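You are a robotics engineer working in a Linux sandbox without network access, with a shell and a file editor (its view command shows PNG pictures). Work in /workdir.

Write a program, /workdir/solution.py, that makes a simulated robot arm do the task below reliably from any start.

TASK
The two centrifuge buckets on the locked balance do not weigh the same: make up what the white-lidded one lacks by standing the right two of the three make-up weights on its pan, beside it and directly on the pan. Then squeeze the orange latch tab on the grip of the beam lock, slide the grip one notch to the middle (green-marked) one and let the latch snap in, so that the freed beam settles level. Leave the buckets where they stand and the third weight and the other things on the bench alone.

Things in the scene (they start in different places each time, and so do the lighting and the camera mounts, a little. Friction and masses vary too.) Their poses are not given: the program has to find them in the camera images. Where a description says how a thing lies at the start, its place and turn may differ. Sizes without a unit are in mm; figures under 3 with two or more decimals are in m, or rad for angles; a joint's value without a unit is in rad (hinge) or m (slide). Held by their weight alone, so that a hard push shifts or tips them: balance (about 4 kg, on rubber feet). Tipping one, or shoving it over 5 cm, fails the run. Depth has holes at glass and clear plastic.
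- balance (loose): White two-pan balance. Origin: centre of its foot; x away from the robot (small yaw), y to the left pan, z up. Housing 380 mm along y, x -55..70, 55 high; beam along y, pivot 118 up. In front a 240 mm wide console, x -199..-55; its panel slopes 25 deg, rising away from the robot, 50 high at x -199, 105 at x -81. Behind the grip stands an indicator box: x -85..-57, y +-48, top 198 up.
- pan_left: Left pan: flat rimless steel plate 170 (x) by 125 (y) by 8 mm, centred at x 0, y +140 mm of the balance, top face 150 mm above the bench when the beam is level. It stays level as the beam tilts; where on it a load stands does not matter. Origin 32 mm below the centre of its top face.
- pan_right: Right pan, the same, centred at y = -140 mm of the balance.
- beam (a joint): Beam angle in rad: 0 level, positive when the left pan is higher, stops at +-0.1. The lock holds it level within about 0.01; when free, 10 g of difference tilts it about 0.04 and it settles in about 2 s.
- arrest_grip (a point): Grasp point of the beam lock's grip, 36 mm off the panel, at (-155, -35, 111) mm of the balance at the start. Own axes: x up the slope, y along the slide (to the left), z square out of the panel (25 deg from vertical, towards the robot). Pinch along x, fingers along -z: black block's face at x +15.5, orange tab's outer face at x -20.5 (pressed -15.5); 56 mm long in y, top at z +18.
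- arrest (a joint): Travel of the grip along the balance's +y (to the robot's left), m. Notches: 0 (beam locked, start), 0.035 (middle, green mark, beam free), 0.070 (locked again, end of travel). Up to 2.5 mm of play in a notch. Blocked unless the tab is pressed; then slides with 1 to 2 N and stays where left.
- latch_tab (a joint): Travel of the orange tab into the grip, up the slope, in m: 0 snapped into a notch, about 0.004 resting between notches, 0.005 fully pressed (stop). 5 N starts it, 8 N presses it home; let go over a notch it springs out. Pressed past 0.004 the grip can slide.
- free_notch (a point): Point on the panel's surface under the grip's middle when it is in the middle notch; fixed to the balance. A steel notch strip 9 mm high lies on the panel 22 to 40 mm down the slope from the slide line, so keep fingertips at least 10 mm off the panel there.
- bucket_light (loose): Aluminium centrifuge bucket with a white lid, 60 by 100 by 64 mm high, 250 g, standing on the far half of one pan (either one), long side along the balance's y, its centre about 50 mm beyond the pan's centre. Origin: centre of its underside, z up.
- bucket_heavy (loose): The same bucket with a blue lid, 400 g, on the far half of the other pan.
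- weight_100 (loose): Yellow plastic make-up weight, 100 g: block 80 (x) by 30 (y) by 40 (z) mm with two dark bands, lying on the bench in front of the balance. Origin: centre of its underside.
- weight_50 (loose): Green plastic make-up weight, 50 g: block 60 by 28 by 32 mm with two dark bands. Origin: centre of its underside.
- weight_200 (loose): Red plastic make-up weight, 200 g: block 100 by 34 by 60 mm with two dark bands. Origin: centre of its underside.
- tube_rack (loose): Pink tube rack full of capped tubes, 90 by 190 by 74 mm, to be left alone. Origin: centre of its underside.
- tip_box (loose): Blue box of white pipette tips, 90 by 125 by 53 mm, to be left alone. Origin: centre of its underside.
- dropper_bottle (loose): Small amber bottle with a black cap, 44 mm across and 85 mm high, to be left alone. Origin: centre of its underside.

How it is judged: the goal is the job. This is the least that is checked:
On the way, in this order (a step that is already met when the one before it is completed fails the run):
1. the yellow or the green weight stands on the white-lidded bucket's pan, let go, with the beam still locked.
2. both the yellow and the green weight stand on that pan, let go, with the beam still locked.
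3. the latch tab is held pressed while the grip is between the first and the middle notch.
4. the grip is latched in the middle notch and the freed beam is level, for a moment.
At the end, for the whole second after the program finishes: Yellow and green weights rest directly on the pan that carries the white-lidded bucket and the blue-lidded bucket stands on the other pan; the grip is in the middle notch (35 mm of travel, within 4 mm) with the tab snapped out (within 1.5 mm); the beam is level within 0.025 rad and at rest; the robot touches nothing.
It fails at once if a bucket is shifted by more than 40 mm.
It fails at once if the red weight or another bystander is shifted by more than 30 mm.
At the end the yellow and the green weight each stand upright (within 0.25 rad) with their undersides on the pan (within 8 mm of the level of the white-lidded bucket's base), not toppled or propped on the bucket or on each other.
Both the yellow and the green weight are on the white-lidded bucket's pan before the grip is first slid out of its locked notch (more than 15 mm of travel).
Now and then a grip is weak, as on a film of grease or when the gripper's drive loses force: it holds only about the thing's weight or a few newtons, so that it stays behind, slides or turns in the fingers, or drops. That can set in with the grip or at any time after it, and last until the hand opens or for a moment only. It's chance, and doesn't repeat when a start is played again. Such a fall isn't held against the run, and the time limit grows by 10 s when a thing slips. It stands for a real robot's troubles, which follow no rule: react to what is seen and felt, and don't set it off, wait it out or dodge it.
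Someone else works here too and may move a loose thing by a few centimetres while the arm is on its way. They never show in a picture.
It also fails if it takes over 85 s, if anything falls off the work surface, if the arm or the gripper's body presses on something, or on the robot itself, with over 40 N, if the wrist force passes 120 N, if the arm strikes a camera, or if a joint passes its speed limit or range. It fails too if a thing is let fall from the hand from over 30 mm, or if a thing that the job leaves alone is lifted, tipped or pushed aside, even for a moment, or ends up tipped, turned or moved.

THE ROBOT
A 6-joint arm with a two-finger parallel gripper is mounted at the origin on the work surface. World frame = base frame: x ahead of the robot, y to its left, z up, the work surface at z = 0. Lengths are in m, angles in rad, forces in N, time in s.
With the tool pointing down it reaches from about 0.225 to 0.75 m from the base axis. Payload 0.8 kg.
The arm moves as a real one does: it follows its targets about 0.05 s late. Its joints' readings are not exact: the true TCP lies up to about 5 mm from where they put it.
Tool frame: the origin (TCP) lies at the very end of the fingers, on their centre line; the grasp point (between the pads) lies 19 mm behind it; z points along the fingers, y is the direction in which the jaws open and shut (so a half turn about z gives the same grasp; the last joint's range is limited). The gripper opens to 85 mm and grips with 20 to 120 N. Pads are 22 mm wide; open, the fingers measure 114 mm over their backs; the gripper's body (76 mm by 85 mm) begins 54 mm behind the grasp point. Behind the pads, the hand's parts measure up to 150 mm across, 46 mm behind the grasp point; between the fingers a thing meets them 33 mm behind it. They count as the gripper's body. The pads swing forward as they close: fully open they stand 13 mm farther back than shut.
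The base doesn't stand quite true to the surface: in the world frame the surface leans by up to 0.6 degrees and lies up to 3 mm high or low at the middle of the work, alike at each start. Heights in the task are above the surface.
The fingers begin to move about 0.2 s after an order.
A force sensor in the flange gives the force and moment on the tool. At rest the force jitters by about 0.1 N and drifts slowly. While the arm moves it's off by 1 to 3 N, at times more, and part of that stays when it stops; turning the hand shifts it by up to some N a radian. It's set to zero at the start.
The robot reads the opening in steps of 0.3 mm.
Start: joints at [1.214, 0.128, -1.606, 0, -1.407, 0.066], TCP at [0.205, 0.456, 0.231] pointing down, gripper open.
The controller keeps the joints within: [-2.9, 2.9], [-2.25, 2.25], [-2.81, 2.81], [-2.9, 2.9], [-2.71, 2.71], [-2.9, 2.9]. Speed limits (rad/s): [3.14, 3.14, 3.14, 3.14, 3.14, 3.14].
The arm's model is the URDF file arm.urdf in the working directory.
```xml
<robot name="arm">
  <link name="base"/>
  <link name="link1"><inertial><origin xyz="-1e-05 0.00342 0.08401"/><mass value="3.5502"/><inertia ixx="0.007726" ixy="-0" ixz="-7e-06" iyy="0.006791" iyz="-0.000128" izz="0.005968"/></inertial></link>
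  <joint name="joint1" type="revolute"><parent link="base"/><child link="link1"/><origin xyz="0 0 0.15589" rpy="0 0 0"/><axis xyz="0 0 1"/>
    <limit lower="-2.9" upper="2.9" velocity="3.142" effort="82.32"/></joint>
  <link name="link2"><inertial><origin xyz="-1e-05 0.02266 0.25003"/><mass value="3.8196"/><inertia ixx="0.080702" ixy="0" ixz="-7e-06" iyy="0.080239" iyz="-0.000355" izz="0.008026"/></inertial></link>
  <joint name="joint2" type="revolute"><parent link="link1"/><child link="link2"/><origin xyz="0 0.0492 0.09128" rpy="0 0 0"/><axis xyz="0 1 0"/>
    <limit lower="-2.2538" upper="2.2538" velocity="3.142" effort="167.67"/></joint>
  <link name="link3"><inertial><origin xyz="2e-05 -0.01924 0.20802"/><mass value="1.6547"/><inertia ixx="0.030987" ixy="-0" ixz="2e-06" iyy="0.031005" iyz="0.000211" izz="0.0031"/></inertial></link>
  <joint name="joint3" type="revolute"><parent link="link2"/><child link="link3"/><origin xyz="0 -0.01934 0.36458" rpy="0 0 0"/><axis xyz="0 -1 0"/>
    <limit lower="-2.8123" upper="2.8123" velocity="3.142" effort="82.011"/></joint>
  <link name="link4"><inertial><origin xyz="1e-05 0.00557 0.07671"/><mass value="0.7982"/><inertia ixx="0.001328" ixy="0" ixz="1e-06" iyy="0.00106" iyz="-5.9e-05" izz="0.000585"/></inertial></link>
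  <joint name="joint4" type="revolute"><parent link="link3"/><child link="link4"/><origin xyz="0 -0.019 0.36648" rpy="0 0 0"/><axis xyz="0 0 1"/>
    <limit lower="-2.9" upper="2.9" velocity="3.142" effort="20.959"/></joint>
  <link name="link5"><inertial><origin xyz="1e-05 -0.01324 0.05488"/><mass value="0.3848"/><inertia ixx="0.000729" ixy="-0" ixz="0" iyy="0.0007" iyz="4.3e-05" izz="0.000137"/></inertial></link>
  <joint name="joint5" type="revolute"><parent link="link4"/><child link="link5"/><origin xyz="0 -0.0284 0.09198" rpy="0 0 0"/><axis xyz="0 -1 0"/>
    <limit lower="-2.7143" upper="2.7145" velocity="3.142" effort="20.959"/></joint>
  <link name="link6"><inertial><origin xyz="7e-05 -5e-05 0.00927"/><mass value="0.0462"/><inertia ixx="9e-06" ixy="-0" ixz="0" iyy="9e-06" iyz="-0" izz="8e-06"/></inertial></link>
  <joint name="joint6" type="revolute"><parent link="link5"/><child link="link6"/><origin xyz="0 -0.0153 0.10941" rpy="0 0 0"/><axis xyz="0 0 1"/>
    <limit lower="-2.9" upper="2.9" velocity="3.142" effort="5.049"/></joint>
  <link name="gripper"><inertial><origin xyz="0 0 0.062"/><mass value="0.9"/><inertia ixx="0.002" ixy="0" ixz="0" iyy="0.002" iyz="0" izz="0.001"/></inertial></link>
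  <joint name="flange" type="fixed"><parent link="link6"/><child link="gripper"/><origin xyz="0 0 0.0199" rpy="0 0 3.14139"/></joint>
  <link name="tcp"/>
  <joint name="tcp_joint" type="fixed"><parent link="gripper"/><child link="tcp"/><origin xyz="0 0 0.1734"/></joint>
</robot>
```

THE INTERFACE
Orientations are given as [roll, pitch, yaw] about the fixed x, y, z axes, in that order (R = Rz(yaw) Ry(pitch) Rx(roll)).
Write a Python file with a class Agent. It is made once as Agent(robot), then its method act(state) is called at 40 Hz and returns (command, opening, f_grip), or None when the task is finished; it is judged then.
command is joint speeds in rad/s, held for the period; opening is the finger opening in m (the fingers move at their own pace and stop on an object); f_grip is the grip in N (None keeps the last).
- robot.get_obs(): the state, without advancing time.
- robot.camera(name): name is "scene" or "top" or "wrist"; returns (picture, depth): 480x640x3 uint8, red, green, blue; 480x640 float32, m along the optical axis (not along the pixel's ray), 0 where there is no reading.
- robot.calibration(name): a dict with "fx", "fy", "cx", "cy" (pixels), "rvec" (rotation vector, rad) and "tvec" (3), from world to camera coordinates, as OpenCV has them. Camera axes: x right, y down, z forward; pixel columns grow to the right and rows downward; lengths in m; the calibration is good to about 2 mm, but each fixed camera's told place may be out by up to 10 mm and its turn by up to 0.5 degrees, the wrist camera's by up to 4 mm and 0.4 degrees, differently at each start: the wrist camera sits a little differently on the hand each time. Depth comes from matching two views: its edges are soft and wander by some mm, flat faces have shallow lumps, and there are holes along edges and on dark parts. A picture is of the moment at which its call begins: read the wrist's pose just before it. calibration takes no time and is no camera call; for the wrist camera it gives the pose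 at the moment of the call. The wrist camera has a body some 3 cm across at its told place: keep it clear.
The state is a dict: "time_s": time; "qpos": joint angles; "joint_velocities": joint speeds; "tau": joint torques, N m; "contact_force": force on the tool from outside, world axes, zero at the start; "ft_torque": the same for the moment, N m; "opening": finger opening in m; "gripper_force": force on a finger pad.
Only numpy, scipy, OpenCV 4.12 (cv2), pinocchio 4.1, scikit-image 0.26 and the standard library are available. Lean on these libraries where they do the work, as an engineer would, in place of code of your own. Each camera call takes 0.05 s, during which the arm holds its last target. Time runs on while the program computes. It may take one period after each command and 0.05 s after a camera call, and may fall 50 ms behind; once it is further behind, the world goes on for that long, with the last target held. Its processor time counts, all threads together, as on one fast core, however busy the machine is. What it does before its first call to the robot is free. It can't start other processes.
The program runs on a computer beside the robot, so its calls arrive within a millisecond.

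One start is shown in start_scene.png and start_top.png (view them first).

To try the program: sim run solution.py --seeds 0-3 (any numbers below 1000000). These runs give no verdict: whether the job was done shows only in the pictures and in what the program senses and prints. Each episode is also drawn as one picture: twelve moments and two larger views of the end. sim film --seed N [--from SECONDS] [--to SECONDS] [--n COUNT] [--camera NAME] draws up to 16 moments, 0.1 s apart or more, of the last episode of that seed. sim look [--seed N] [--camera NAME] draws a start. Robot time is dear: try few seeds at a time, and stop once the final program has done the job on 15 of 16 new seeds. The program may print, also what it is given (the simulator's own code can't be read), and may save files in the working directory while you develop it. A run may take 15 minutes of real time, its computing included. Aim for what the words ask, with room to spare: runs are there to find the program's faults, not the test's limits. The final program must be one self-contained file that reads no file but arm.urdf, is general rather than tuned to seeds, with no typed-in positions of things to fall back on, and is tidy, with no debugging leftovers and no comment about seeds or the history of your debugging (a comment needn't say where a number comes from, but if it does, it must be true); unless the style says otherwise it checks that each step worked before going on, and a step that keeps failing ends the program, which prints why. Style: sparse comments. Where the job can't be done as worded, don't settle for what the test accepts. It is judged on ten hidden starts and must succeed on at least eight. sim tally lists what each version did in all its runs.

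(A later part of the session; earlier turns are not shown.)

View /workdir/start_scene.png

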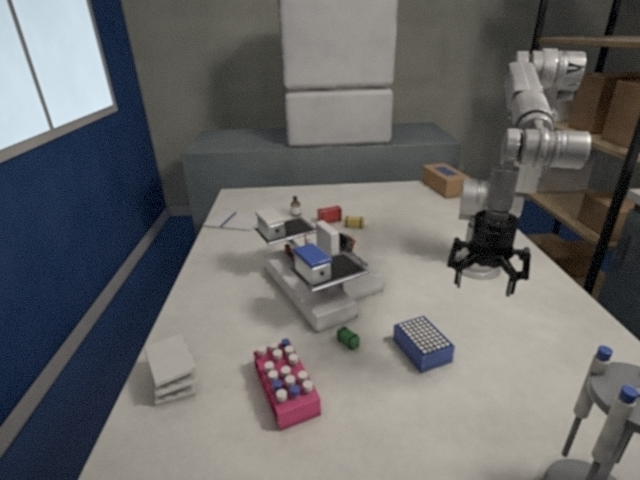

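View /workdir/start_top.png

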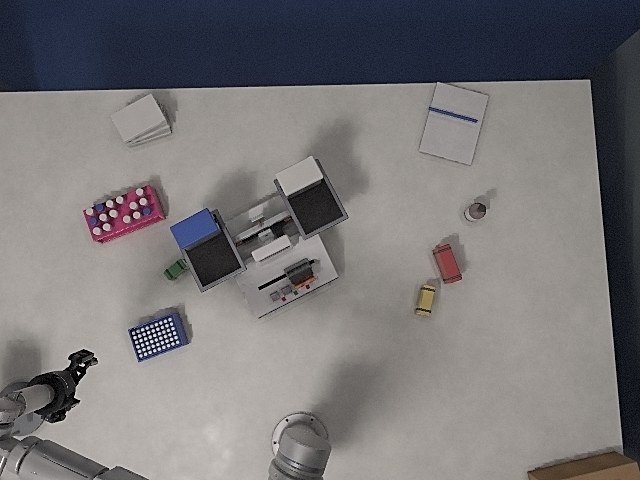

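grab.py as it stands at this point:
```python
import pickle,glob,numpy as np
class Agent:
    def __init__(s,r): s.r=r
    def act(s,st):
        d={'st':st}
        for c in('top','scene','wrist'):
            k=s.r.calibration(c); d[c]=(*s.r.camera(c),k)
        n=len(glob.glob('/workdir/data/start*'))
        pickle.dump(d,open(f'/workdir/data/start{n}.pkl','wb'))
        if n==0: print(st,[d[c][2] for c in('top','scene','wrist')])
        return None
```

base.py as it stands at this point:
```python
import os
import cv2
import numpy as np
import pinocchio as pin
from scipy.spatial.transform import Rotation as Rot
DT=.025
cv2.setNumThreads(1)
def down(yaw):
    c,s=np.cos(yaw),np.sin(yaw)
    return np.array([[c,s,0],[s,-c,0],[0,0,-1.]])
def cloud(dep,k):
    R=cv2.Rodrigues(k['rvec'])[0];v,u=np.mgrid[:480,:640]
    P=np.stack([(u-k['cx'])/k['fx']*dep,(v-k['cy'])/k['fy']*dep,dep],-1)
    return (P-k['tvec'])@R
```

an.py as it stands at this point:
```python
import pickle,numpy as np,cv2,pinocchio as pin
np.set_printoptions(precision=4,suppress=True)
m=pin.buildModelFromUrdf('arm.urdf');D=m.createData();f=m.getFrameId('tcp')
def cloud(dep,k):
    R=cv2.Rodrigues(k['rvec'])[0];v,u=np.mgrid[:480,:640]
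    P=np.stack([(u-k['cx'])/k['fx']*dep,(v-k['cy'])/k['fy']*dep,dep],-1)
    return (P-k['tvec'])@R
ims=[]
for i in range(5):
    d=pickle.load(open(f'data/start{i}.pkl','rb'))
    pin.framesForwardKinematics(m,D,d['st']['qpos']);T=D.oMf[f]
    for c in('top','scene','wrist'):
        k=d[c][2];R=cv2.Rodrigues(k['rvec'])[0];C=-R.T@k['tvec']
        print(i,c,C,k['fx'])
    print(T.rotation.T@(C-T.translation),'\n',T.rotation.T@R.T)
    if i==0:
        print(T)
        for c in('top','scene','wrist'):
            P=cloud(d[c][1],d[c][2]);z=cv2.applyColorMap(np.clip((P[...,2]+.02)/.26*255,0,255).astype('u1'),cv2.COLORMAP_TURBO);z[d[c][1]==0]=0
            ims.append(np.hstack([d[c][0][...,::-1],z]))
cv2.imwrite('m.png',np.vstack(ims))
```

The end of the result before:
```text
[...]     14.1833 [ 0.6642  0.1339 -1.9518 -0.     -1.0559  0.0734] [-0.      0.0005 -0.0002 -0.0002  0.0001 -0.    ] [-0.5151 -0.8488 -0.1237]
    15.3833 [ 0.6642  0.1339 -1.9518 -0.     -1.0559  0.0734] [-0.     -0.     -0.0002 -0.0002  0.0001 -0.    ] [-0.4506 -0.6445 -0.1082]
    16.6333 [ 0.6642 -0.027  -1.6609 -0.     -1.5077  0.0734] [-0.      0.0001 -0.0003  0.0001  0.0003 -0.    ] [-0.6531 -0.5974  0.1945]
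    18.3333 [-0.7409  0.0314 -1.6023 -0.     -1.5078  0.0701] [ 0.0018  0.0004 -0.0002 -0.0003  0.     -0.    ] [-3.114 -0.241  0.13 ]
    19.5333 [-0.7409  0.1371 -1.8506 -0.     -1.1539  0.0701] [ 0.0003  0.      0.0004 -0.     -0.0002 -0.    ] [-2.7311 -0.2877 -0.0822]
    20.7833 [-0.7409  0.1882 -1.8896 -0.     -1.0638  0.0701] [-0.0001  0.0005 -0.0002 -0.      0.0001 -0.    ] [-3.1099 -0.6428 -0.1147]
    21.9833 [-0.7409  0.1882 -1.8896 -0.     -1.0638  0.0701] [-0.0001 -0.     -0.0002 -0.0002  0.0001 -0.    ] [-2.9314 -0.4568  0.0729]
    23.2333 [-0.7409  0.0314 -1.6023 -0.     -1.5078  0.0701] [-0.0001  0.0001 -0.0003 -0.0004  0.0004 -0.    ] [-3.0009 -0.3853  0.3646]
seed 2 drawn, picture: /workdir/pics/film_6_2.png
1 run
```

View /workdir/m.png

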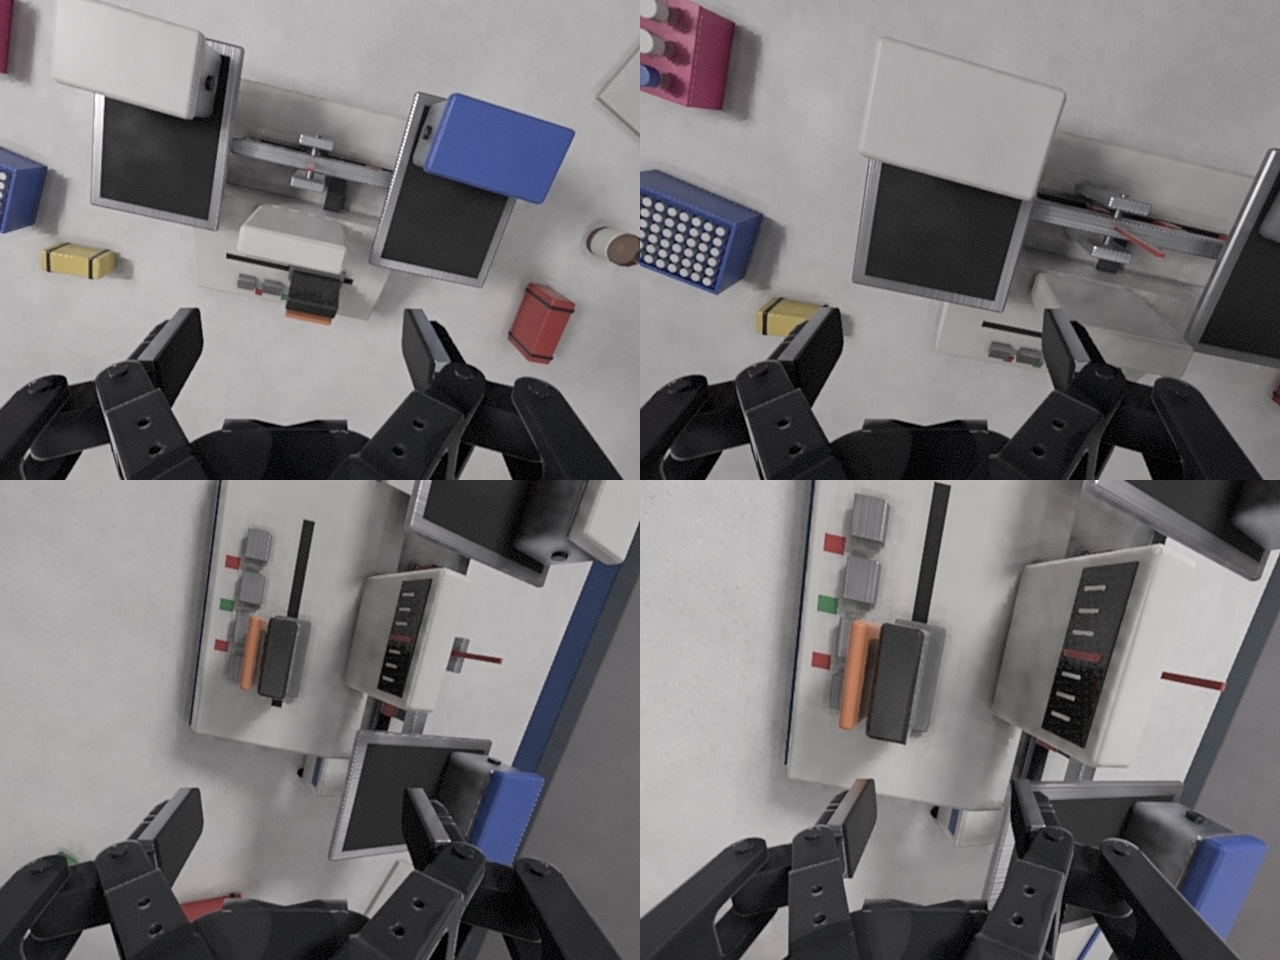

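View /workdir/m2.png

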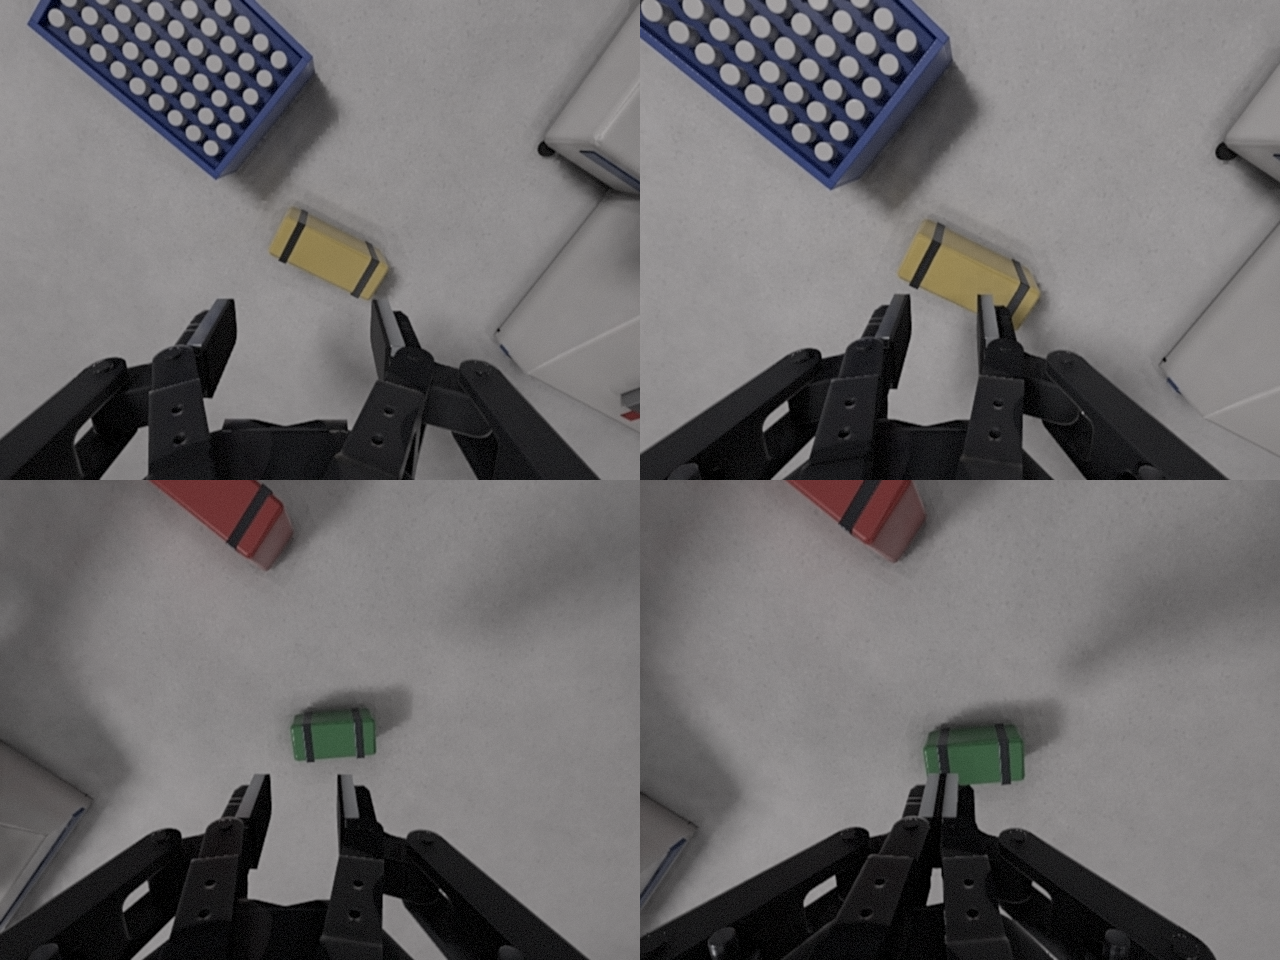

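```bash
cd /workdir; sim run grab.py --seeds 5-19 | grep -c ran; cat > an2.py <<'E'
import pickle
from base import *
np.set_printoptions(precision=4,suppress=True)
m=pin.buildModelFromUrdf('arm.urdf');D=m.createData();f=m.getFrameId('tcp')
S,log,o,yaw=pickle.load(open('data/ex.pkl','rb'))
def zc(z,lo,hi,ok):
    c=cv2.applyColorMap(np.clip((z-lo)/(hi-lo)*255,0,255).astype('u1'),cv2.COLORMAP_TURBO);c[~ok]=0;return c
I=[]
for i,lo,hi in((1,0,.26),(2,0,.26),(4,.04,.16),(6,-.01,.06)):
    im,d,k,st=S[i];P=cloud(d,k);I.append(zc(P[...,2],lo,hi,d>0))
H=[]
for i in(1,5):
    im,d,k,st=S[i];P=cloud(d,k);pin.framesForwardKinematics(m,D,st['qpos']);T=D.oMf[f]
    Q=((P-T.translation)@T.rotation)[d>0];Q=Q[Q[:,2]<.01]
    c=np.full((480,640,3),255,'u1');u=(320+Q[:,1]*3500).astype(int).clip(0,639);v=(440+Q[:,2]*3500).astype(int).clip(0,479)
    c[v,u]=zc(Q[:,0:1],-.04,.04,np.ones((len(Q),1),bool))[:,0]
    for a in range(-8,9):cv2.line(c,(320+a*35,0),(320+a*35,479),(200,200,200))
    for a in range(13):cv2.line(c,(0,440-a*35),(639,440-a*35),(200,200,200))
    H.append(c);print(st['opening'])
cv2.imwrite('m.png',np.vstack([np.hstack(I[:2]),np.hstack(I[2:]),np.hstack(H)]))
print([(round(l[0]['time_s'],2),round(l[0]['opening'],4),l[2],round(l[0]['gripper_force'],1)) for l in log if 20<l[0]['time_s']<21.3 or 19.5<l[0]['time_s']<20.1][::2])
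E
python3 an2.py
```

View /workdir/m.png

```text
15
0.08508600000000001
0.059984
[(19.51, 0.03, 0.03, 0.0), (19.61, 0.03, 0.0, 0.0), (19.66, 0.03, 0.0, 0.0), (19.71, 0.03, 0.0, 0.0), (19.76, 0.03, 0.0, 0.0), (19.81, 0.0277, 0.0, 0.0), (19.86, 0.0205, 0.0, 0.0), (19.91, 0.013, 0.0, 0.0), (19.96, 0.0055, 0.0, 0.0), (20.01, 0.0003, 0.0, 0.0), (20.06, 0.0, 0.0, 0.0), (20.11, 0.0, 0.0, 0.0), (20.16, 0.0, 0.0, 0.0), (20.21, 0.0, 0.0, 0.0), (20.26, 0.0, 0.0, 0.0), (20.31, 0.0, 0.0, 0.0), (20.36, 0.0, 0.0, 0.0), (20.41, 0.0, 0.0, 0.0), (20.46, 0.0, 0.0, 0.0), (20.51, 0.0, 0.0, 0.0), (20.56, 0.0, 0.0, 0.0), (20.61, 0.0, 0.0, 0.0), (20.66, 0.0, 0.0, 0.0), (20.71, 0.0, 0.0, 0.0), (20.76, 0.0, 0.0, 0.0), (20.81, 0.0, 0.0, 0.0), (20.86, 0.0, 0.0, 0.0), (20.91, 0.0, 0.0, 0.0), (20.96, 0.0, 0.0, 0.0), (21.01, 0.0, 0.0, 0.0), (21.06, 0.0, 0.0, 0.0), (21.11, 0.0, 0.0, 0.0), (21.16, 0.0, 0.0, 0.0), (21.21, 0.0, 0.0, 0.0), (21.26, 0.0, 0.0, 0.0)]
```

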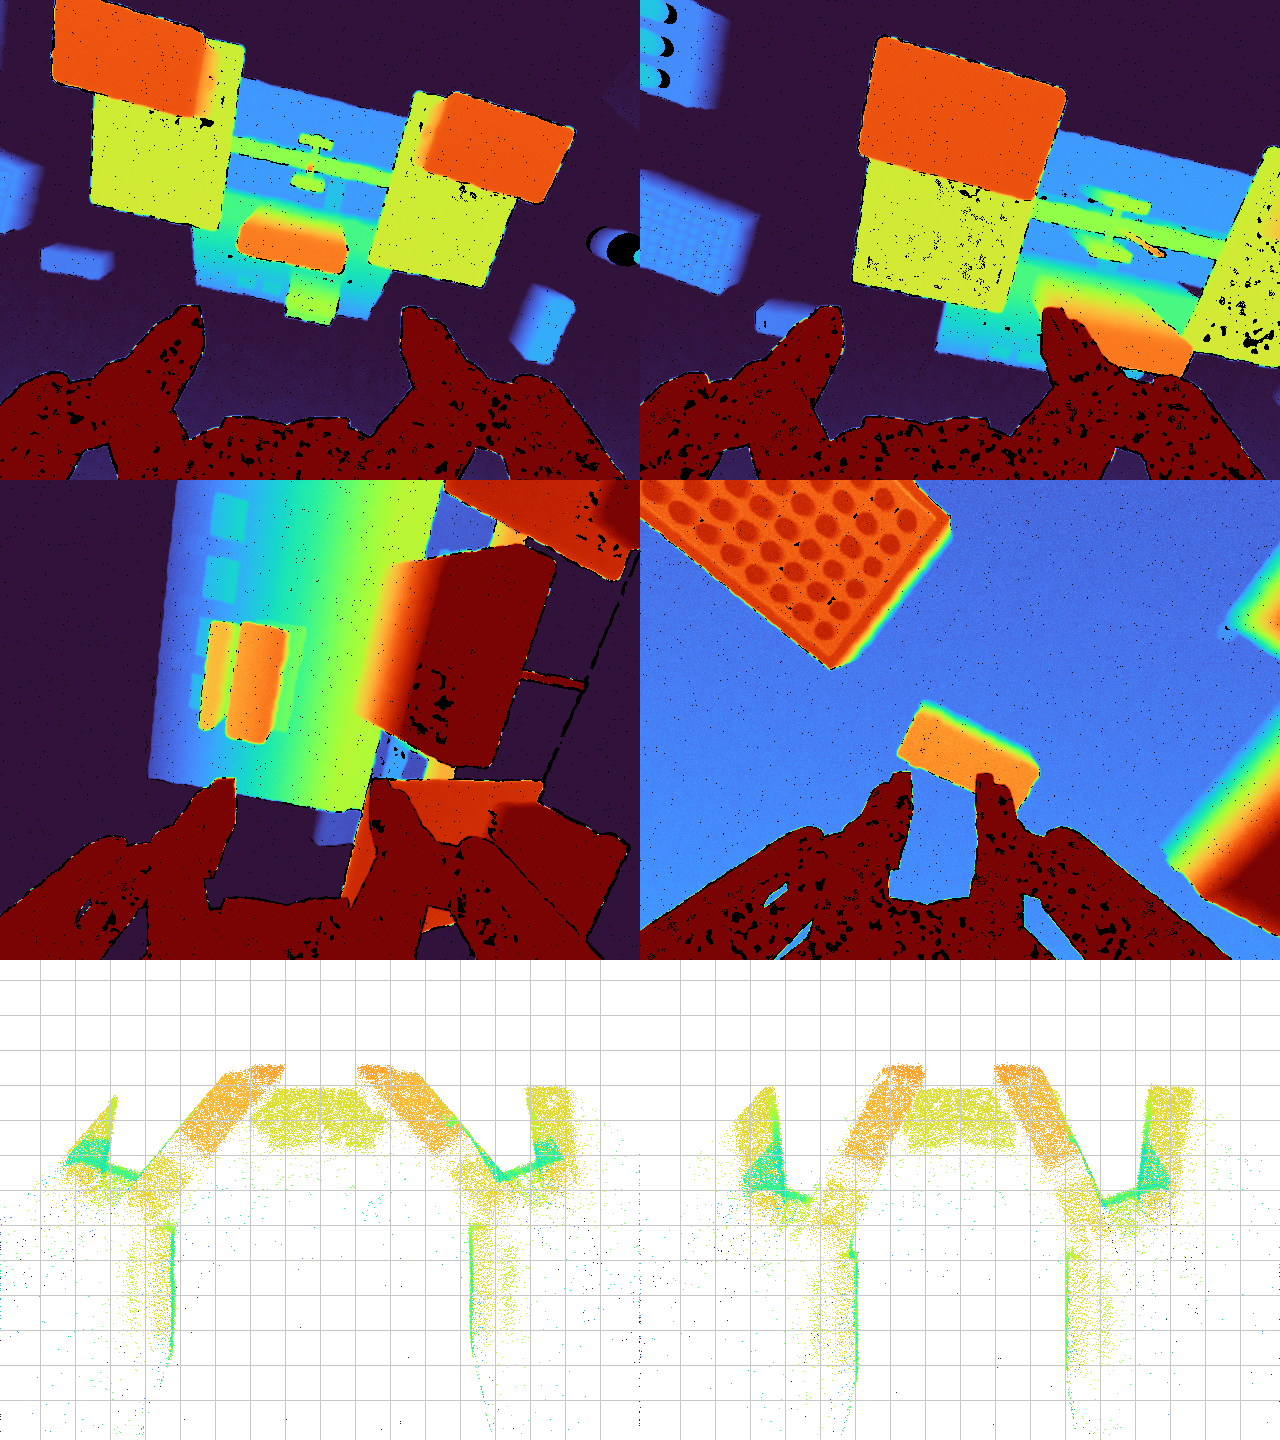

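```bash
cd /workdir; cat > p1.py <<'E'
"""Make up the light pan of a two-pan balance with two weights, then free its beam."""
from collections import namedtuple

import cv2
import numpy as np
import pinocchio as pin
from scipy.interpolate import CubicSpline
from scipy.optimize import least_squares
from scipy.spatial.transform import Rotation

cv2.setNumThreads(1)

DT = 0.025
UP = np.array([0.0, 0.0, 1.0])
JOINT_LIMIT = np.array([2.9, 2.25, 2.81, 2.9, 2.71, 2.9]) - 0.04

PAN_HALF = np.array([0.085, 0.0625])
PAN_Y = 0.140
PAN_Z = 0.150
GRIP_START = np.array([-0.155, -0.035, 0.111])
NOTCH = 0.035

Weight = namedtuple("Weight", "name size hue saturation")
YELLOW = Weight("yellow", np.array([0.080, 0.030, 0.040]), (19, 36), 85)
GREEN = Weight("green", np.array([0.060, 0.028, 0.032]), (45, 85), 70)


class Failure(Exception):
    """A step did not work."""


def turn(axis, angle):
    return Rotation.from_euler(axis, angle).as_matrix()


def pose(p=(0, 0, 0), R=np.eye(3)):
    return pin.SE3(np.array(R, float), np.array(p, float))


def down(yaw):
    return turn("z", yaw) @ turn("x", np.pi)


def heading(R):
    return np.arctan2(R[1, 0], R[0, 0])


def wrap(angle):
    return (angle + np.pi) % (2 * np.pi) - np.pi


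def to_local(T, points):
    return (points - T.translation) @ T.rotation


def to_world(T, points):
    return points @ T.rotation.T + T.translation


def inside(points, low, high):
    return ((points > low) & (points < high)).all(-1)


def middle(values, trim=1):
    return np.percentile(values, [trim, 100 - trim], axis=0).mean(0)


def thin(points, cell):
    keys = np.floor(points / cell).astype(np.int64) @ [1 << 40, 1 << 20, 1]
    return points[np.unique(keys, return_index=True)[1]]


# ---------------------------------------------------------------- perception

class View:
    """One picture, with a world point for each pixel."""

    def __init__(self, rgb, depth, calibration, shift=np.zeros(3)):
        c = calibration
        R = cv2.Rodrigues(np.asarray(c["rvec"], float))[0]
        self.eye = -R.T @ np.asarray(c["tvec"]) + shift
        v, u = np.indices(depth.shape, dtype=np.float32)
        rays = cv2.merge([(u - float(c["cx"])) / float(c["fx"]), (v - float(c["cy"])) / float(c["fy"]),
                          np.ones_like(u)])
        self.rays = cv2.transform(rays, R.T)
        self.points = self.rays * depth[..., None] + self.eye.astype(np.float32)
        self.valid = depth > 0
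        self.hsv = cv2.cvtColor(cv2.GaussianBlur(rgb, (3, 3), 0), cv2.COLOR_RGB2HSV)
        kernel = np.ones((5, 5), np.uint8)
        step = cv2.dilate(depth, kernel) - cv2.erode(np.where(self.valid, depth, np.float32(9)), kernel)
        self.solid = self.valid & (step < 0.07 * depth)

    def colour(self, hue, saturation):
        return (cv2.inRange(self.hsv, (hue[0], saturation, 28), (hue[1], 255, 255)) > 0) & self.valid

    def sample(self, step):
        return self.points[::step, ::step][self.solid[::step, ::step]]

    def project(self, rays, origin, normal):
        """Where the rays meet a plane."""
        return self.eye + rays * ((origin - self.eye) @ normal / (rays @ normal))[:, None]

    def normals(self, mask):
        v, u = np.nonzero(mask)
        v, u = v.clip(3, mask.shape[0] - 4), u.clip(3, mask.shape[1] - 4)
        P = self.points
        n = np.cross(P[v + 3, u] - P[v - 3, u], P[v, u + 3] - P[v, u - 3])
        return n / (np.linalg.norm(n, axis=1, keepdims=True) + 1e-12)


def fit_bench(view):
    """Coefficients of the bench's plane, z = a x + b y + c."""
    P = view.sample(6)
    P = P[inside(P, (0.05, -0.6, -0.03), (0.85, 0.6, 0.03))]
    if len(P) < 100:
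        raise Failure("the bench is not in view")
    A = np.c_[P[:, :2], np.ones(len(P))]
    keep = np.ones(len(P), bool)
    for tolerance in (0.01, 0.005, 0.003, 0.003):
        plane = np.linalg.lstsq(A[keep], P[keep, 2], rcond=None)[0]
        keep = abs(A @ plane - P[:, 2]) < tolerance
    return plane


def height(plane, points):
    return points[..., 2] - points[..., :2] @ plane[:2] - plane[2]


def pan_distance(xy, x, y, yaw):
    """Signed distance to the outline of the nearer pan."""
    d = abs((xy - (x, y)) @ turn("z", yaw)[:2, :2])
    return (abs(d - (0, PAN_Y)) - PAN_HALF).max(1)


def search_balance(view, bench):
    """Rough pose of the balance, from the outline of its tall parts."""
    cell, corner, half = 0.005, np.array([0.1, -0.65]), 50
    P = view.sample(1)
    P = P[abs(height(bench, P) - 0.18) < 0.042]
    ij = ((P[:, :2] - corner) / cell).astype(int)
    tall = np.zeros((190, 260), np.float32)
    tall[tuple(ij[inside(ij, -1, tall.shape)].T)] = 1
    xy = (np.indices((2 * half + 1,) * 2).reshape(2, -1).T - half) * cell
    best = (0, None)
    for yaw in np.arange(-0.8, 0.81, 0.05):
        d = pan_distance(xy, 0, 0, yaw).reshape(2 * half + 1, -1)
        template = ((d < 0) - 1.0 * ((d >= 0) & (d < 0.02))) / (d < 0).sum()
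        _, score, _, (j, i) = cv2.minMaxLoc(cv2.matchTemplate(tall, template.astype(np.float32), cv2.TM_CCORR))
        if score > best[0]:
            x, y = corner + (np.array([i, j]) + half + 0.5) * cell
            best = (score, pose((x, y, bench @ (x, y, 1)), turn("z", yaw)))
    if best[0] < 0.5:
        raise Failure("the balance was not found")
    return best[1]


def fit_balance(view, guess, step=2):
    """Fit the pans' outlines between the rays that end on a pan and those that pass it."""
    valid = view.valid[::step, ::step]
    P, rays = view.points[::step, ::step][valid], view.rays[::step, ::step][valid]
    params = np.r_[guess.translation[:2], heading(guess.rotation)]
    level = guess.translation[2] + PAN_Z
    flat = (abs(P[:, 2] - level) < 0.015) & (pan_distance(P[:, :2], *params) < -0.01)
    if flat.sum() < 100:
        raise Failure("the pans are not in view")
    level = np.median(P[flat, 2])
    on = P[abs(P[:, 2] - level) < 0.007, :2]
    off = view.project(rays[P[:, 2] < level - 0.025], level * UP, UP)[:, :2]
    xy, sign = np.r_[on, off], np.r_[np.ones(len(on)), -np.ones(len(off))]
    for band in (0.04, 0.008):
        near = np.flatnonzero(abs(pan_distance(xy, *params)) < band)
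        near = near[::len(near) // 3000 + 1]
        params = least_squares(lambda p: np.maximum(sign[near] * pan_distance(xy[near], *p) + 0.002, 0),
                               params, loss="soft_l1", f_scale=0.002, x_scale=(1, 1, 6),
                               ftol=1e-4, gtol=None, max_nfev=25).x
    return pose((*params[:2], level - PAN_Z), turn("z", params[2]))


def white_side(view, balance):
    """+1 if the white lid is on the left pan, -1 if it is on the right one."""
    P = to_local(balance, view.points[view.valid])
    blue = view.colour((100, 130), 90)[view.valid]
    share = {}
    for side in (1, -1):
        lid = inside(P, (-0.02, side * PAN_Y - 0.07, 0.2), (0.11, side * PAN_Y + 0.07, 0.23))
        if lid.sum() < 100:
            raise Failure("a bucket is not in view")
        share[side] = blue[lid].mean()
    if not min(share.values()) < 0.3 < max(share.values()):
        raise Failure("the lids cannot be told apart")
    return min(share, key=share.get)


def weight_mask(view, weight, least):
    """Pixels of the largest patch of the weight's colour, joined over its dark bands."""
    mask = view.colour(weight.hue, weight.saturation)
    P = view.points[mask]
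    ij = ((P[:, :2] - (-0.1, -0.8)) / 0.004).astype(int)
    grid = np.zeros((260, 400), np.uint8)
    ok = inside(ij, -1, grid.shape) & (P[:, 2] > -0.02) & (P[:, 2] < 0.4)
    if ok.sum() < least:
        return None
    grid[tuple(ij[ok].T)] = 1
    labels = cv2.connectedComponents(cv2.dilate(grid, np.ones((3, 3), np.uint8)))[1][tuple(ij[ok].T)]
    ok[ok] = labels == np.bincount(labels).argmax()
    mask[mask] = ok
    return mask if ok.sum() >= least else None


def fit_rectangle(points, origin, normal):
    """Frame (x along the length, z the normal) and size of the points' outline in a plane."""
    R = Rotation.align_vectors([normal], [UP])[0].as_matrix()
    flat = ((points - origin) @ R)[:, :2]
    core = flat[::len(flat) // 1500 + 1]
    angles = np.radians(np.arange(0, 180, 1.0))
    spans = np.ptp(np.percentile(core @ [np.cos(angles), np.sin(angles)], [1, 99], axis=0), axis=0)
    best = (spans * np.roll(spans, 90) + 1e-3 * np.roll(spans, 90)).argmin()
    R = R @ turn("z", angles[best])
    low, high = np.percentile((points - origin) @ R, [0.5, 99.5], axis=0)[:, :2]
    return pose(origin + R[:, :2] @ (low + high) / 2, R), high - low


def spot_weight(view, weight):
    """Rough frame and size of the weight's upper face, from far away."""
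    mask = weight_mask(view, weight, 40)
    if mask is None:
        return None
    top = np.percentile(view.points[mask][:, 2], 75) * UP
    return fit_rectangle(view.project(view.rays[mask], top, UP), top, UP)


def upper_face(view, weight, up=UP):
    """Frame and size of the weight's upper face, from near by."""
    mask = weight_mask(view, weight, 250)
    if mask is None:
        return None
    P, N = view.points[mask], view.normals(mask)
    keep = N @ up > 0.65
    for _ in range(3):
        if keep.sum() < 60:
            return None
        normal = np.median(N[keep], axis=0)
        normal /= np.linalg.norm(normal)
        keep = N @ normal > 0.9
    origin = np.median(P[keep], axis=0)
    for _ in range(3):
        face = P[keep & (abs((P - origin) @ normal) < 0.003)].astype(float)
        if len(face) < 50:
            return None
        origin = face.mean(0)
        normal = np.linalg.eigh(np.cov(face.T))[1][:, 0]
        normal *= np.sign(normal @ up)
    rays = view.rays[mask][abs((P - origin) @ normal) < 0.004]
    return fit_rectangle(view.project(rays, origin, normal), origin, normal)


def camera_offset(view, tool, opening):
    """Error of the wrist camera's told place along the tool's x and y, from the finger pads."""
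    P = to_local(tool, view.points[view.solid])
    N = view.normals(view.solid) @ tool.rotation
    pad = inside(P, (-0.02, -0.06, -0.045), (0.02, 0.06, -0.02))
    faces = [P[pad & (side * P[:, 1] > 0) & (-side * N[:, 1] > 0.9), 1] for side in (1, -1)]
    front = P[pad & (N[:, 0] > 0.9), 0]
    if min(map(len, faces + [front])) < 20:
        return np.zeros(3)
    return np.clip([0.011 - np.median(front), -np.mean([np.median(f) for f in faces]), 0], -0.005, 0.005)
E
cat > t1.py <<'E'
from p1 import *
import pickle,time
np.set_printoptions(precision=4,suppress=True,linewidth=200)
m=pin.buildModelFromUrdf('arm.urdf');D=m.createData();f=m.getFrameId('tcp')
def fk(q):pin.framesForwardKinematics(m,D,q);return D.oMf[f].copy()
for i in range(20):
    d=pickle.load(open(f'data/start{i}.pkl','rb'));t=time.process_time()
    v=View(*d['top']);b=fit_bench(v);B0=search_balance(v,b);B=fit_balance(v,B0,1);t=time.process_time()-t
    s=f'{i} {t:.2f} {B.translation} {heading(B.rotation):.2f} {white_side(v,B)}'
    for w in(YELLOW,GREEN):
        T,sz=spot_weight(v,w);L=B.inverse()*T
        s+=f' | {(L.translation*1e3).round()} {np.degrees(heading(L.rotation))%180:.0f} {(sz*1e3).round()} r={np.hypot(*T.translation[:2]):.2f}'
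    print(s,camera_offset(View(*d['wrist']),fk(d['st']['qpos']),.085))
S=pickle.load(open('data/ex.pkl','rb'))[0]
v=View(*S[0][:3]);b=fit_bench(v);B=fit_balance(v,search_balance(v,b),1);print(B.translation,heading(B.rotation),b)
for s in S[1:3]:
    t=time.process_time();v=View(*s[:3]);t1=time.process_time()-t;B1=fit_balance(v,B);print(B1.translation,heading(B1.rotation),t1,time.process_time()-t,fit_bench(v))
    P=to_local(B1,v.sample(1));print(P[inside(P,(-.04,-.04,0),(.04,.04,.24))][:,2].max())
for i,w in((1,YELLOW),(5,YELLOW),(6,YELLOW),(7,GREEN),(8,GREEN)):
    t=time.process_time();T,sz=upper_face(View(*S[i][:3]),w);print(T.translation,heading(T.rotation),T.rotation[:,2],sz,time.process_time()-t)
E
OMP_NUM_THREADS=1 python3 t1.py
```

```text
0 0.86 [0.5929 0.0512 0.0041] -0.35 1 | [  10. -361.   40.] 75 [63. 34.] r=0.56 | [-354.  181.   38.] 155 [16. 15.] r=0.47 [ 0.0021 -0.0014  0.    ]
1 0.22 [0.6222 0.0628 0.0032] 0.37 1 | [-104.  300.   41.] 130 [64. 37.] r=0.52 | [-419. -255.   37.] 70 [49. 25.] r=0.46 [-0.0002 -0.0003  0.    ]
2 0.21 [ 0.6114 -0.0224  0.0083] 0.08 1 | [-217.  286.   43.] 93 [74. 28.] r=0.44 | [-314. -296.   34.] 46 [49. 22.] r=0.47 [ 0.0031 -0.0005  0.    ]
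3 0.22 [ 0.5634  0.1354 -0.0016] 0.04 1 | [-160. -430.   36.] 41 [62. 31.] r=0.52 | [ -82. -365.   31.] 110 [40. 21.] r=0.55 [0.0017 0.0027 0.    ]
4 0.20 [ 0.598   0.1115 -0.0062] -0.15 1 | [ -49. -246.   40.] 176 [69. 31.] r=0.53 | [-203.  172.   35.] 25 [43. 24.] r=0.53 [-0.0007 -0.0001  0.    ]
5 0.19 [ 0.631  -0.101  -0.0022] -0.35 -1 | [-104. -304.   41.] 104 [75. 32.] r=0.56 | [-253.  239.   36.] 175 [42. 25.] r=0.52 [-0.0029 -0.001   0.    ]
Traceback (most recent call last):
  File "/workdir/t1.py", line 11, in <module>
    T,sz=spot_weight(v,w);L=B.inverse()*T
    ^^^^
TypeError: cannot unpack non-iterable NoneType object
```

```bash
cd /workdir; cat > t2.py <<'E'
from p1 import *
import pickle
T=[]
for i in range(20):
    d=pickle.load(open(f'data/start{i}.pkl','rb'));v=View(*d['top']);b=fit_bench(v);h=height(b,v.points)
    row=[]
    for lo,hi in((17,40),(42,95)):
        m=v.colour((lo,hi),45)&(h>.02)&(h<.05)&(v.points[...,0]>.15)&(v.points[...,0]<.75)
        n,L,S,C=cv2.connectedComponentsWithStats(m.astype('u1'));k=S[1:,4].argmax()+1
        print(i,S[k,4],np.percentile(v.hsv[L==k],[10,50,90],axis=0).T.astype(int).tolist(),end=' ')
        x,y=C[k].astype(int);row.append(cv2.resize(d['top'][0][y-30:y+30,x-30:x+30,::-1],(150,150),interpolation=0))
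    print('bench',np.percentile(v.hsv[(abs(h)<.004)&v.valid][:,1],[50,99,99.9]));T.append(np.hstack(row))
cv2.imwrite('m.png',np.vstack([np.hstack(T[i:i+4]) for i in range(0,20,4)]))
E
python3 t2.py
```

View /workdir/m.png

```text
0 353 [[23, 24, 24], [77, 99, 118], [93, 164, 169]] 0 194 [[58, 62, 63], [48, 60, 75], [86, 108, 118]] bench [20.    28.    65.098]
1 373 [[20, 20, 21], [72, 104, 123], [84, 157, 166]] 1 212 [[58, 63, 64], [58, 79, 104], [53, 103, 112]] bench [18. 27. 82.]
2 366 [[20, 21, 22], [66, 95, 118], [73, 136, 143]] 2 206 [[62, 64, 66], [56, 78, 99], [43, 74, 81]] bench [ 9. 16. 57.]
3 367 [[25, 26, 26], [66, 96, 118], [84, 140, 148]] 3 206 [[60, 62, 64], [50, 66, 83], [64, 96, 105]] bench [12. 19. 68.]
4 295 [[20, 21, 22], [76, 99, 120], [84, 155, 162]] 4 198 [[58, 63, 64], [54, 76, 99], [47, 77, 86]] bench [18.    25.    56.072]
5 296 [[20, 22, 22], [81, 105, 127], [61, 128, 134]] 5 214 [[62, 64, 65], [53, 72, 91], [56, 95, 106]] bench [12. 21. 55.]
6 369 [[21, 22, 23], [63, 91, 118], [79, 128, 138]] 6 131 [[61, 62, 63], [48, 55, 67], [70, 108, 112]] bench [10. 20. 46.]
7 379 [[24, 25, 25], [71, 98, 119], [71, 141, 149]] 7 206 [[59, 63, 64], [56, 76, 100], [53, 100, 108]] bench [19. 28. 59.]
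8 381 [[21, 22, 23], [70, 99, 119], [74, 149, 157]] 8 206 [[60, 64, 65], [57, 77, 101], [48, 89, 103]] bench [15. 22. 46.]
9 362 [[19, 20, 21], [77, 102, 126], [85, 155, 162]] 9 193 [[58, 62, 63], [55, 69, 86], [70, 120, 133]] bench [23. 30. 67.]
10 342 [[24, 25, 26], [63, 89, 110], [74, 127, 133]] 10 192 [[58, 63, 64], [50, 70, 85], [57, 82, 88]] bench [20. 26. 49.]
11 342 [[25, 26, 27], [73, 101, 118], [85, 160, 169]] 11 226 [[58, 63, 64], [53, 70, 90], [73, 113, 126]] bench [19. 26. 69.]
12 336 [[24, 25, 25], [70, 99, 118], [76, 157, 164]] 12 189 [[60, 63, 65], [53, 68, 81], [73, 110, 124]] bench [12. 21. 62.]
13 317 [[21, 22, 23], [66, 92, 112], [80, 131, 136]] 13 167 [[62, 64, 65], [49, 60, 76], [63, 87, 94]] bench [ 9. 16. 46.]
14 367 [[19, 21, 22], [69, 102, 132], [52, 80, 87]] 14 199 [[61, 63, 64], [59, 79, 102], [48, 88, 97]] bench [10. 18. 51.]
15 357 [[23, 24, 25], [60, 83, 99], [92, 153, 160]] 15 169 [[60, 62, 63], [47, 58, 72], [60, 91, 95]] bench [13. 20. 44.]
16 399 [[23, 25, 25], [74, 98, 123], [74, 145, 154]] 16 200 [[60, 63, 64], [48, 63, 79], [64, 102, 113]] bench [14. 21. 60.]
17 330 [[20, 21, 22], [62, 91, 101], [90, 152, 160]] 17 189 [[60, 63, 64], [48, 66, 83], [59, 103, 107]] bench [ 9. 16. 42.]
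18 340 [[22, 24, 25], [74, 100, 124], [61, 122, 131]] 18 216 [[58, 63, 64], [56, 76, 98], [64, 109, 121]] bench [25. 32. 53.]
19 341 [[17, 19, 19], [70, 89, 100], [93, 151, 159]] 19 161 [[56, 60, 62], [47, 58, 72], [56, 86, 90]] bench [20. 27. 54.]
```

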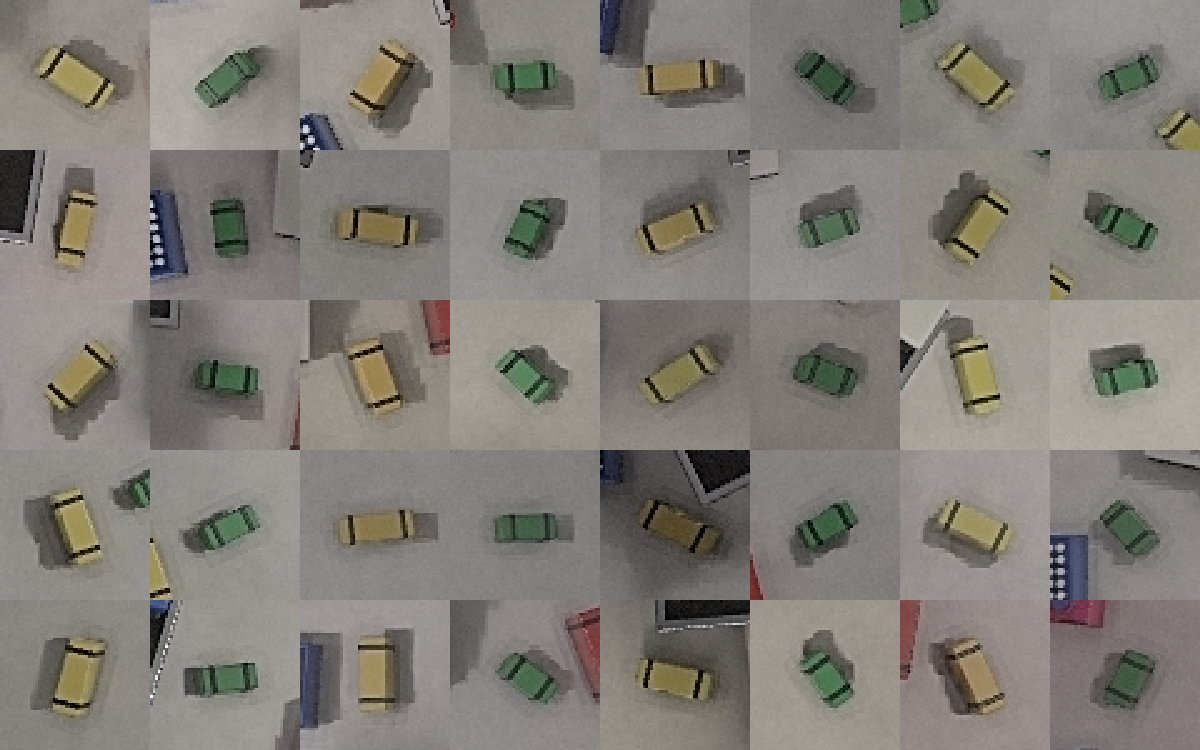

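```bash
cd /workdir; python3 - <<'E'
s=open('p1.py').read()
s=s.replace("""        self.hsv = cv2.cvtColor(cv2.GaussianBlur(rgb, (3, 3), 0), cv2.COLOR_RGB2HSV)
""","""        few = rgb[::8, ::8].reshape(-1, 3).astype(float) + 1
        few = few[few.min(1) >= np.median(few.min(1))]
        tint = np.median(few / few.mean(1, keepdims=True), axis=0)
        self.hsv = cv2.cvtColor(cv2.transform(cv2.GaussianBlur(rgb, (3, 3), 0), np.diag(1 / tint)),
                                cv2.COLOR_RGB2HSV)
        self.chroma = cv2.multiply(self.hsv[..., 1], self.hsv[..., 2], scale=1 / 255)
""")
s=s.replace("return (cv2.inRange(self.hsv, (hue[0], saturation, 28), (hue[1], 255, 255)) > 0) & self.valid","""mask = cv2.inRange(self.hsv, (hue[0], saturation, 0), (hue[1], 255, 255)) > 0
        return mask & (self.chroma > 11) & self.valid""")
s=s.replace("(19, 36), 85","(18, 36), 55").replace("(45, 85), 70","(48, 85), 40")
open('p1.py','w').write(s)
E
python3 t2.py | cut -c1-150; OMP_NUM_THREADS=1 python3 t1.py
```

```text
0 353 [[25, 26, 27], [62, 87, 107], [90, 158, 163]] 0 217 [[67, 68, 71], [51, 65, 81], [86, 109, 118]] bench [ 2. 11. 55.]
1 361 [[20, 21, 22], [61, 94, 115], [81, 152, 162]] 1 209 [[65, 67, 68], [63, 84, 108], [53, 103, 111]] bench [ 2. 12. 73.]
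2 361 [[22, 23, 24], [62, 90, 114], [72, 133, 140]] 2 207 [[65, 66, 68], [60, 84, 104], [44, 75, 82]] bench [ 2. 10. 51.]
3 356 [[26, 27, 28], [62, 90, 111], [79, 137, 145]] 3 211 [[65, 66, 68], [54, 71, 88], [65, 95, 105]] bench [ 2. 10. 61.]
4 294 [[23, 25, 26], [63, 88, 111], [81, 149, 155]] 4 200 [[65, 67, 68], [59, 85, 107], [51, 78, 87]] bench [ 2. 11. 46.]
5 296 [[21, 23, 23], [73, 97, 119], [60, 125, 131]] 5 219 [[66, 67, 68], [55, 76, 94], [57, 96, 106]] bench [ 2. 11. 49.]
6 353 [[22, 24, 25], [60, 87, 113], [77, 126, 135]] 6 163 [[64, 65, 66], [47, 57, 73], [71, 106, 112]] bench [ 2. 13. 40.]
7 371 [[25, 26, 27], [58, 87, 109], [70, 137, 144]] 7 205 [[65, 68, 69], [60, 80, 103], [53, 99, 107]] bench [ 2. 13. 50.]
8 373 [[23, 24, 25], [61, 91, 111], [72, 146, 152]] 8 202 [[66, 67, 69], [63, 82, 106], [50, 89, 103]] bench [ 2. 11. 41.]
9 360 [[19, 21, 21], [60, 88, 114], [79, 149, 155]] 9 191 [[67, 69, 70], [58, 75, 93], [70, 119, 132]] bench [ 2. 11. 58.]
10 317 [[27, 29, 29], [54, 80, 98], [67, 123, 128]] 10 190 [[66, 68, 70], [56, 76, 90], [57, 82, 88]] bench [ 2. 10. 38.]
11 340 [[27, 28, 28], [58, 90, 107], [81, 155, 163]] 11 220 [[66, 68, 70], [57, 76, 95], [73, 112, 126]] bench [ 2.    12.    61.511]
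12 329 [[24, 25, 26], [63, 92, 112], [73, 154, 161]] 12 191 [[65, 68, 69], [54, 70, 84], [74, 109, 123]] bench [ 2.    12.    59.296]
13 313 [[23, 23, 24], [60, 88, 107], [78, 129, 133]] 13 172 [[65, 66, 68], [50, 63, 79], [64, 87, 94]] bench [ 2.  9. 41.]
14 355 [[20, 23, 24], [66, 97, 126], [52, 79, 85]] 14 200 [[64, 65, 66], [63, 84, 106], [48, 89, 98]] bench [ 0. 11. 46.]
15 336 [[25, 27, 28], [53, 75, 92], [88, 151, 156]] 15 188 [[65, 66, 68], [49, 62, 76], [61, 90, 95]] bench [ 2. 10. 40.]
16 395 [[25, 26, 27], [65, 89, 116], [72, 141, 150]] 16 203 [[65, 67, 68], [52, 67, 83], [64, 102, 113]] bench [ 2.    10.    55.981]
17 325 [[23, 23, 24], [57, 86, 96], [88, 149, 157]] 17 199 [[64, 65, 66], [53, 70, 87], [60, 104, 108]] bench [ 0.  9. 36.]
18 327 [[25, 27, 28], [57, 85, 111], [58, 117, 125]] 18 217 [[67, 69, 71], [62, 85, 105], [64, 109, 121]] bench [ 2. 12. 39.]
19 362 [[20, 22, 24], [55, 75, 88], [85, 140, 151]] 19 186 [[65, 66, 68], [50, 67, 83], [58, 88, 92]] bench [ 2. 11. 42.]
0 0.47 [0.5929 0.0512 0.0041] -0.35 1 | [  10. -360.   39.] 75 [83. 39.] r=0.56 | [-351.  178.   35.] 150 [64. 29.] r=0.47 [ 0.0021 -0.0014  0.    ]
1 0.24 [0.6222 0.0628 0.0032] 0.37 1 | [-103.  299.   41.] 129 [79. 40.] r=0.52 | [-420. -257.   36.] 77 [64. 31.] r=0.46 [-0.0002 -0.0003  0.    ]
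2 0.25 [ 0.6114 -0.0224  0.0083] 0.08 1 | [-217.  288.   42.] 92 [84. 33.] r=0.45 | [-315. -297.   33.] 41 [61. 29.] r=0.47 [ 0.0031 -0.0005  0.    ]
3 0.23 [ 0.5634  0.1354 -0.0016] 0.04 1 | [-160. -430.   35.] 47 [79. 40.] r=0.52 | [ -83. -364.   30.] 109 [61. 29.] r=0.55 [0.0017 0.0027 0.    ]
4 0.28 [ 0.598   0.1115 -0.0062] -0.15 1 | [ -46. -246.   39.] 177 [85. 35.] r=0.53 | [-204.  172.   34.] 21 [59. 31.] r=0.53 [-0.0007 -0.0001  0.    ]
5 0.21 [ 0.631  -0.101  -0.0022] -0.35 -1 | [-103. -308.   40.] 103 [88. 36.] r=0.56 | [-253.  239.   35.] 176 [59. 31.] r=0.52 [-0.0029 -0.001   0.    ]
6 0.20 [ 0.6051 -0.0354  0.0025] 0.19 -1 | [-128.  285.   42.] 104 [81. 34.] r=0.48 | [-268. -161.   34.] 97 [57. 26.] r=0.45 [ 0.     -0.0013  0.    ]
7 0.19 [0.6364 0.0805 0.003 ] 0.27 -1 | [-345. -280.   41.] 133 [79. 37.] r=0.47 | [-290. -395.   30.] 49 [64. 32.] r=0.59 [0.0007 0.0014 0.    ]
8 0.19 [ 0.6    -0.054   0.0014] -0.06 1 | [-159.  227.   39.] 143 [80. 37.] r=0.49 | [-114. -277.   30.] 84 [61. 30.] r=0.57 [0.     0.0011 0.    ]
9 0.19 [ 0.5994 -0.0948  0.0005] 0.03 -1 | [-224. -188.   41.] 19 [79. 41.] r=0.48 | [-147.  293.   33.] 43 [62. 30.] r=0.49 [ 0.0001 -0.0016  0.    ]
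10 0.20 [ 0.6123 -0.0387  0.0004] 0.00 1 | [-209.  269.   45.] 126 [76. 33.] r=0.46 | [-143. -429.   28.] 68 [63. 31.] r=0.66 [0.0021 0.0023 0.    ]
11 0.19 [ 0.5654 -0.1274 -0.0014] -0.59 -1 | [  67. -273.   40.] 49 [79. 37.] r=0.61 | [-103. -350.   37.] 140 [62. 30.] r=0.46 [ 0.003 -0.001  0.   ]
12 0.20 [0.5563 0.2014 0.0021] 0.47 1 | [-298. -273.   38.] 173 [79. 38.] r=0.45 | [-298. -375.   27.] 89 [63. 29.] r=0.53 [-0.0015  0.0001  0.    ]
13 0.20 [0.5542 0.1851 0.0105] 0.47 1 | [-266. -251.   38.] 63 [80. 33.] r=0.46 | [-292. -483.   29.] 62 [60. 25.] r=0.64 [ 0.0001 -0.002   0.    ]
14 0.21 [0.5507 0.0838 0.005 ] 0.49 -1 | [-83. 253.  43.] 37 [87. 35.] r=0.45 | [-313. -194.   31.] 94 [61. 31.] r=0.43 [ 0.0016 -0.001   0.    ]
15 0.22 [0.6086 0.1566 0.0076] -0.18 -1 | [ -58. -316.   39.] 74 [74. 33.] r=0.52 | [-279.  125.   36.] 52 [57. 28.] r=0.48 [-0.0009  0.0035  0.    ]
16 0.21 [0.6029 0.0032 0.0016] -0.32 1 | [-417.  199.   40.] 3 [81. 42.] r=0.42 | [   4. -280.   32.] 114 [61. 27.] r=0.58 [0.0021 0.0007 0.    ]
17 0.24 [ 0.6004 -0.0588  0.0013] 0.01 -1 | [-195.  345.   44.] 1 [74. 34.] r=0.49 | [-189. -217.   33.] 53 [60. 29.] r=0.50 [-0.0024  0.0006  0.    ]
18 0.23 [ 0.6031 -0.0177 -0.0047] 0.11 -1 | [-125.  204.   44.] 71 [82. 36.] r=0.49 | [-291. -227.   32.] 29 [62. 32.] r=0.43 [ 0.0023 -0.0006  0.    ]
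19 0.21 [ 0.5813 -0.0785 -0.0027] -0.60 -1 | [ -61. -363.   41.] 57 [79. 36.] r=0.47 | [-334.  271.   36.] 9 [58. 32.] r=0.57 [0.0009 0.0019 0.    ]
[ 0.6114 -0.0224  0.0083] 0.08164597092534963 [-0.0054  0.0041  0.0114]
[ 0.5944 -0.0277 -0.0023] 0.07692035371997039 0.013129181000000045 0.05216734400000078 [-0.0162 -0.0018  0.0058]
0.13712668418884277
[ 0.594  -0.0276 -0.001 ] 0.08030062802784936 0.013468593999999001 0.05459047299999931 [-0.0158 -0.0039  0.0069]
0.1930996477603912
[0.3593 0.2462 0.0398] 1.7103915773147043 [0.0397 0.004  0.9992] [0.0786 0.0303] 0.022793410000000236
[0.3749 0.2354 0.0408] 1.6929996856416911 [0.011  0.0066 0.9999] [0.0763 0.0289] 0.027146457000000623
[0.3749 0.2359 0.0411] 1.6930106312905602 [0.0155 0.007  0.9999] [0.0766 0.0291] 0.02729091600000011
[ 0.3053 -0.3449  0.0319] 0.87274433018788 [ 0.019  -0.0036  0.9998] [0.0574 0.027 ] 0.027117292999999876
[ 0.3059 -0.345   0.0323] 0.8552885415157067 [ 0.0193 -0.0054  0.9998] [0.0573 0.0273] 0.027819124000000528
```

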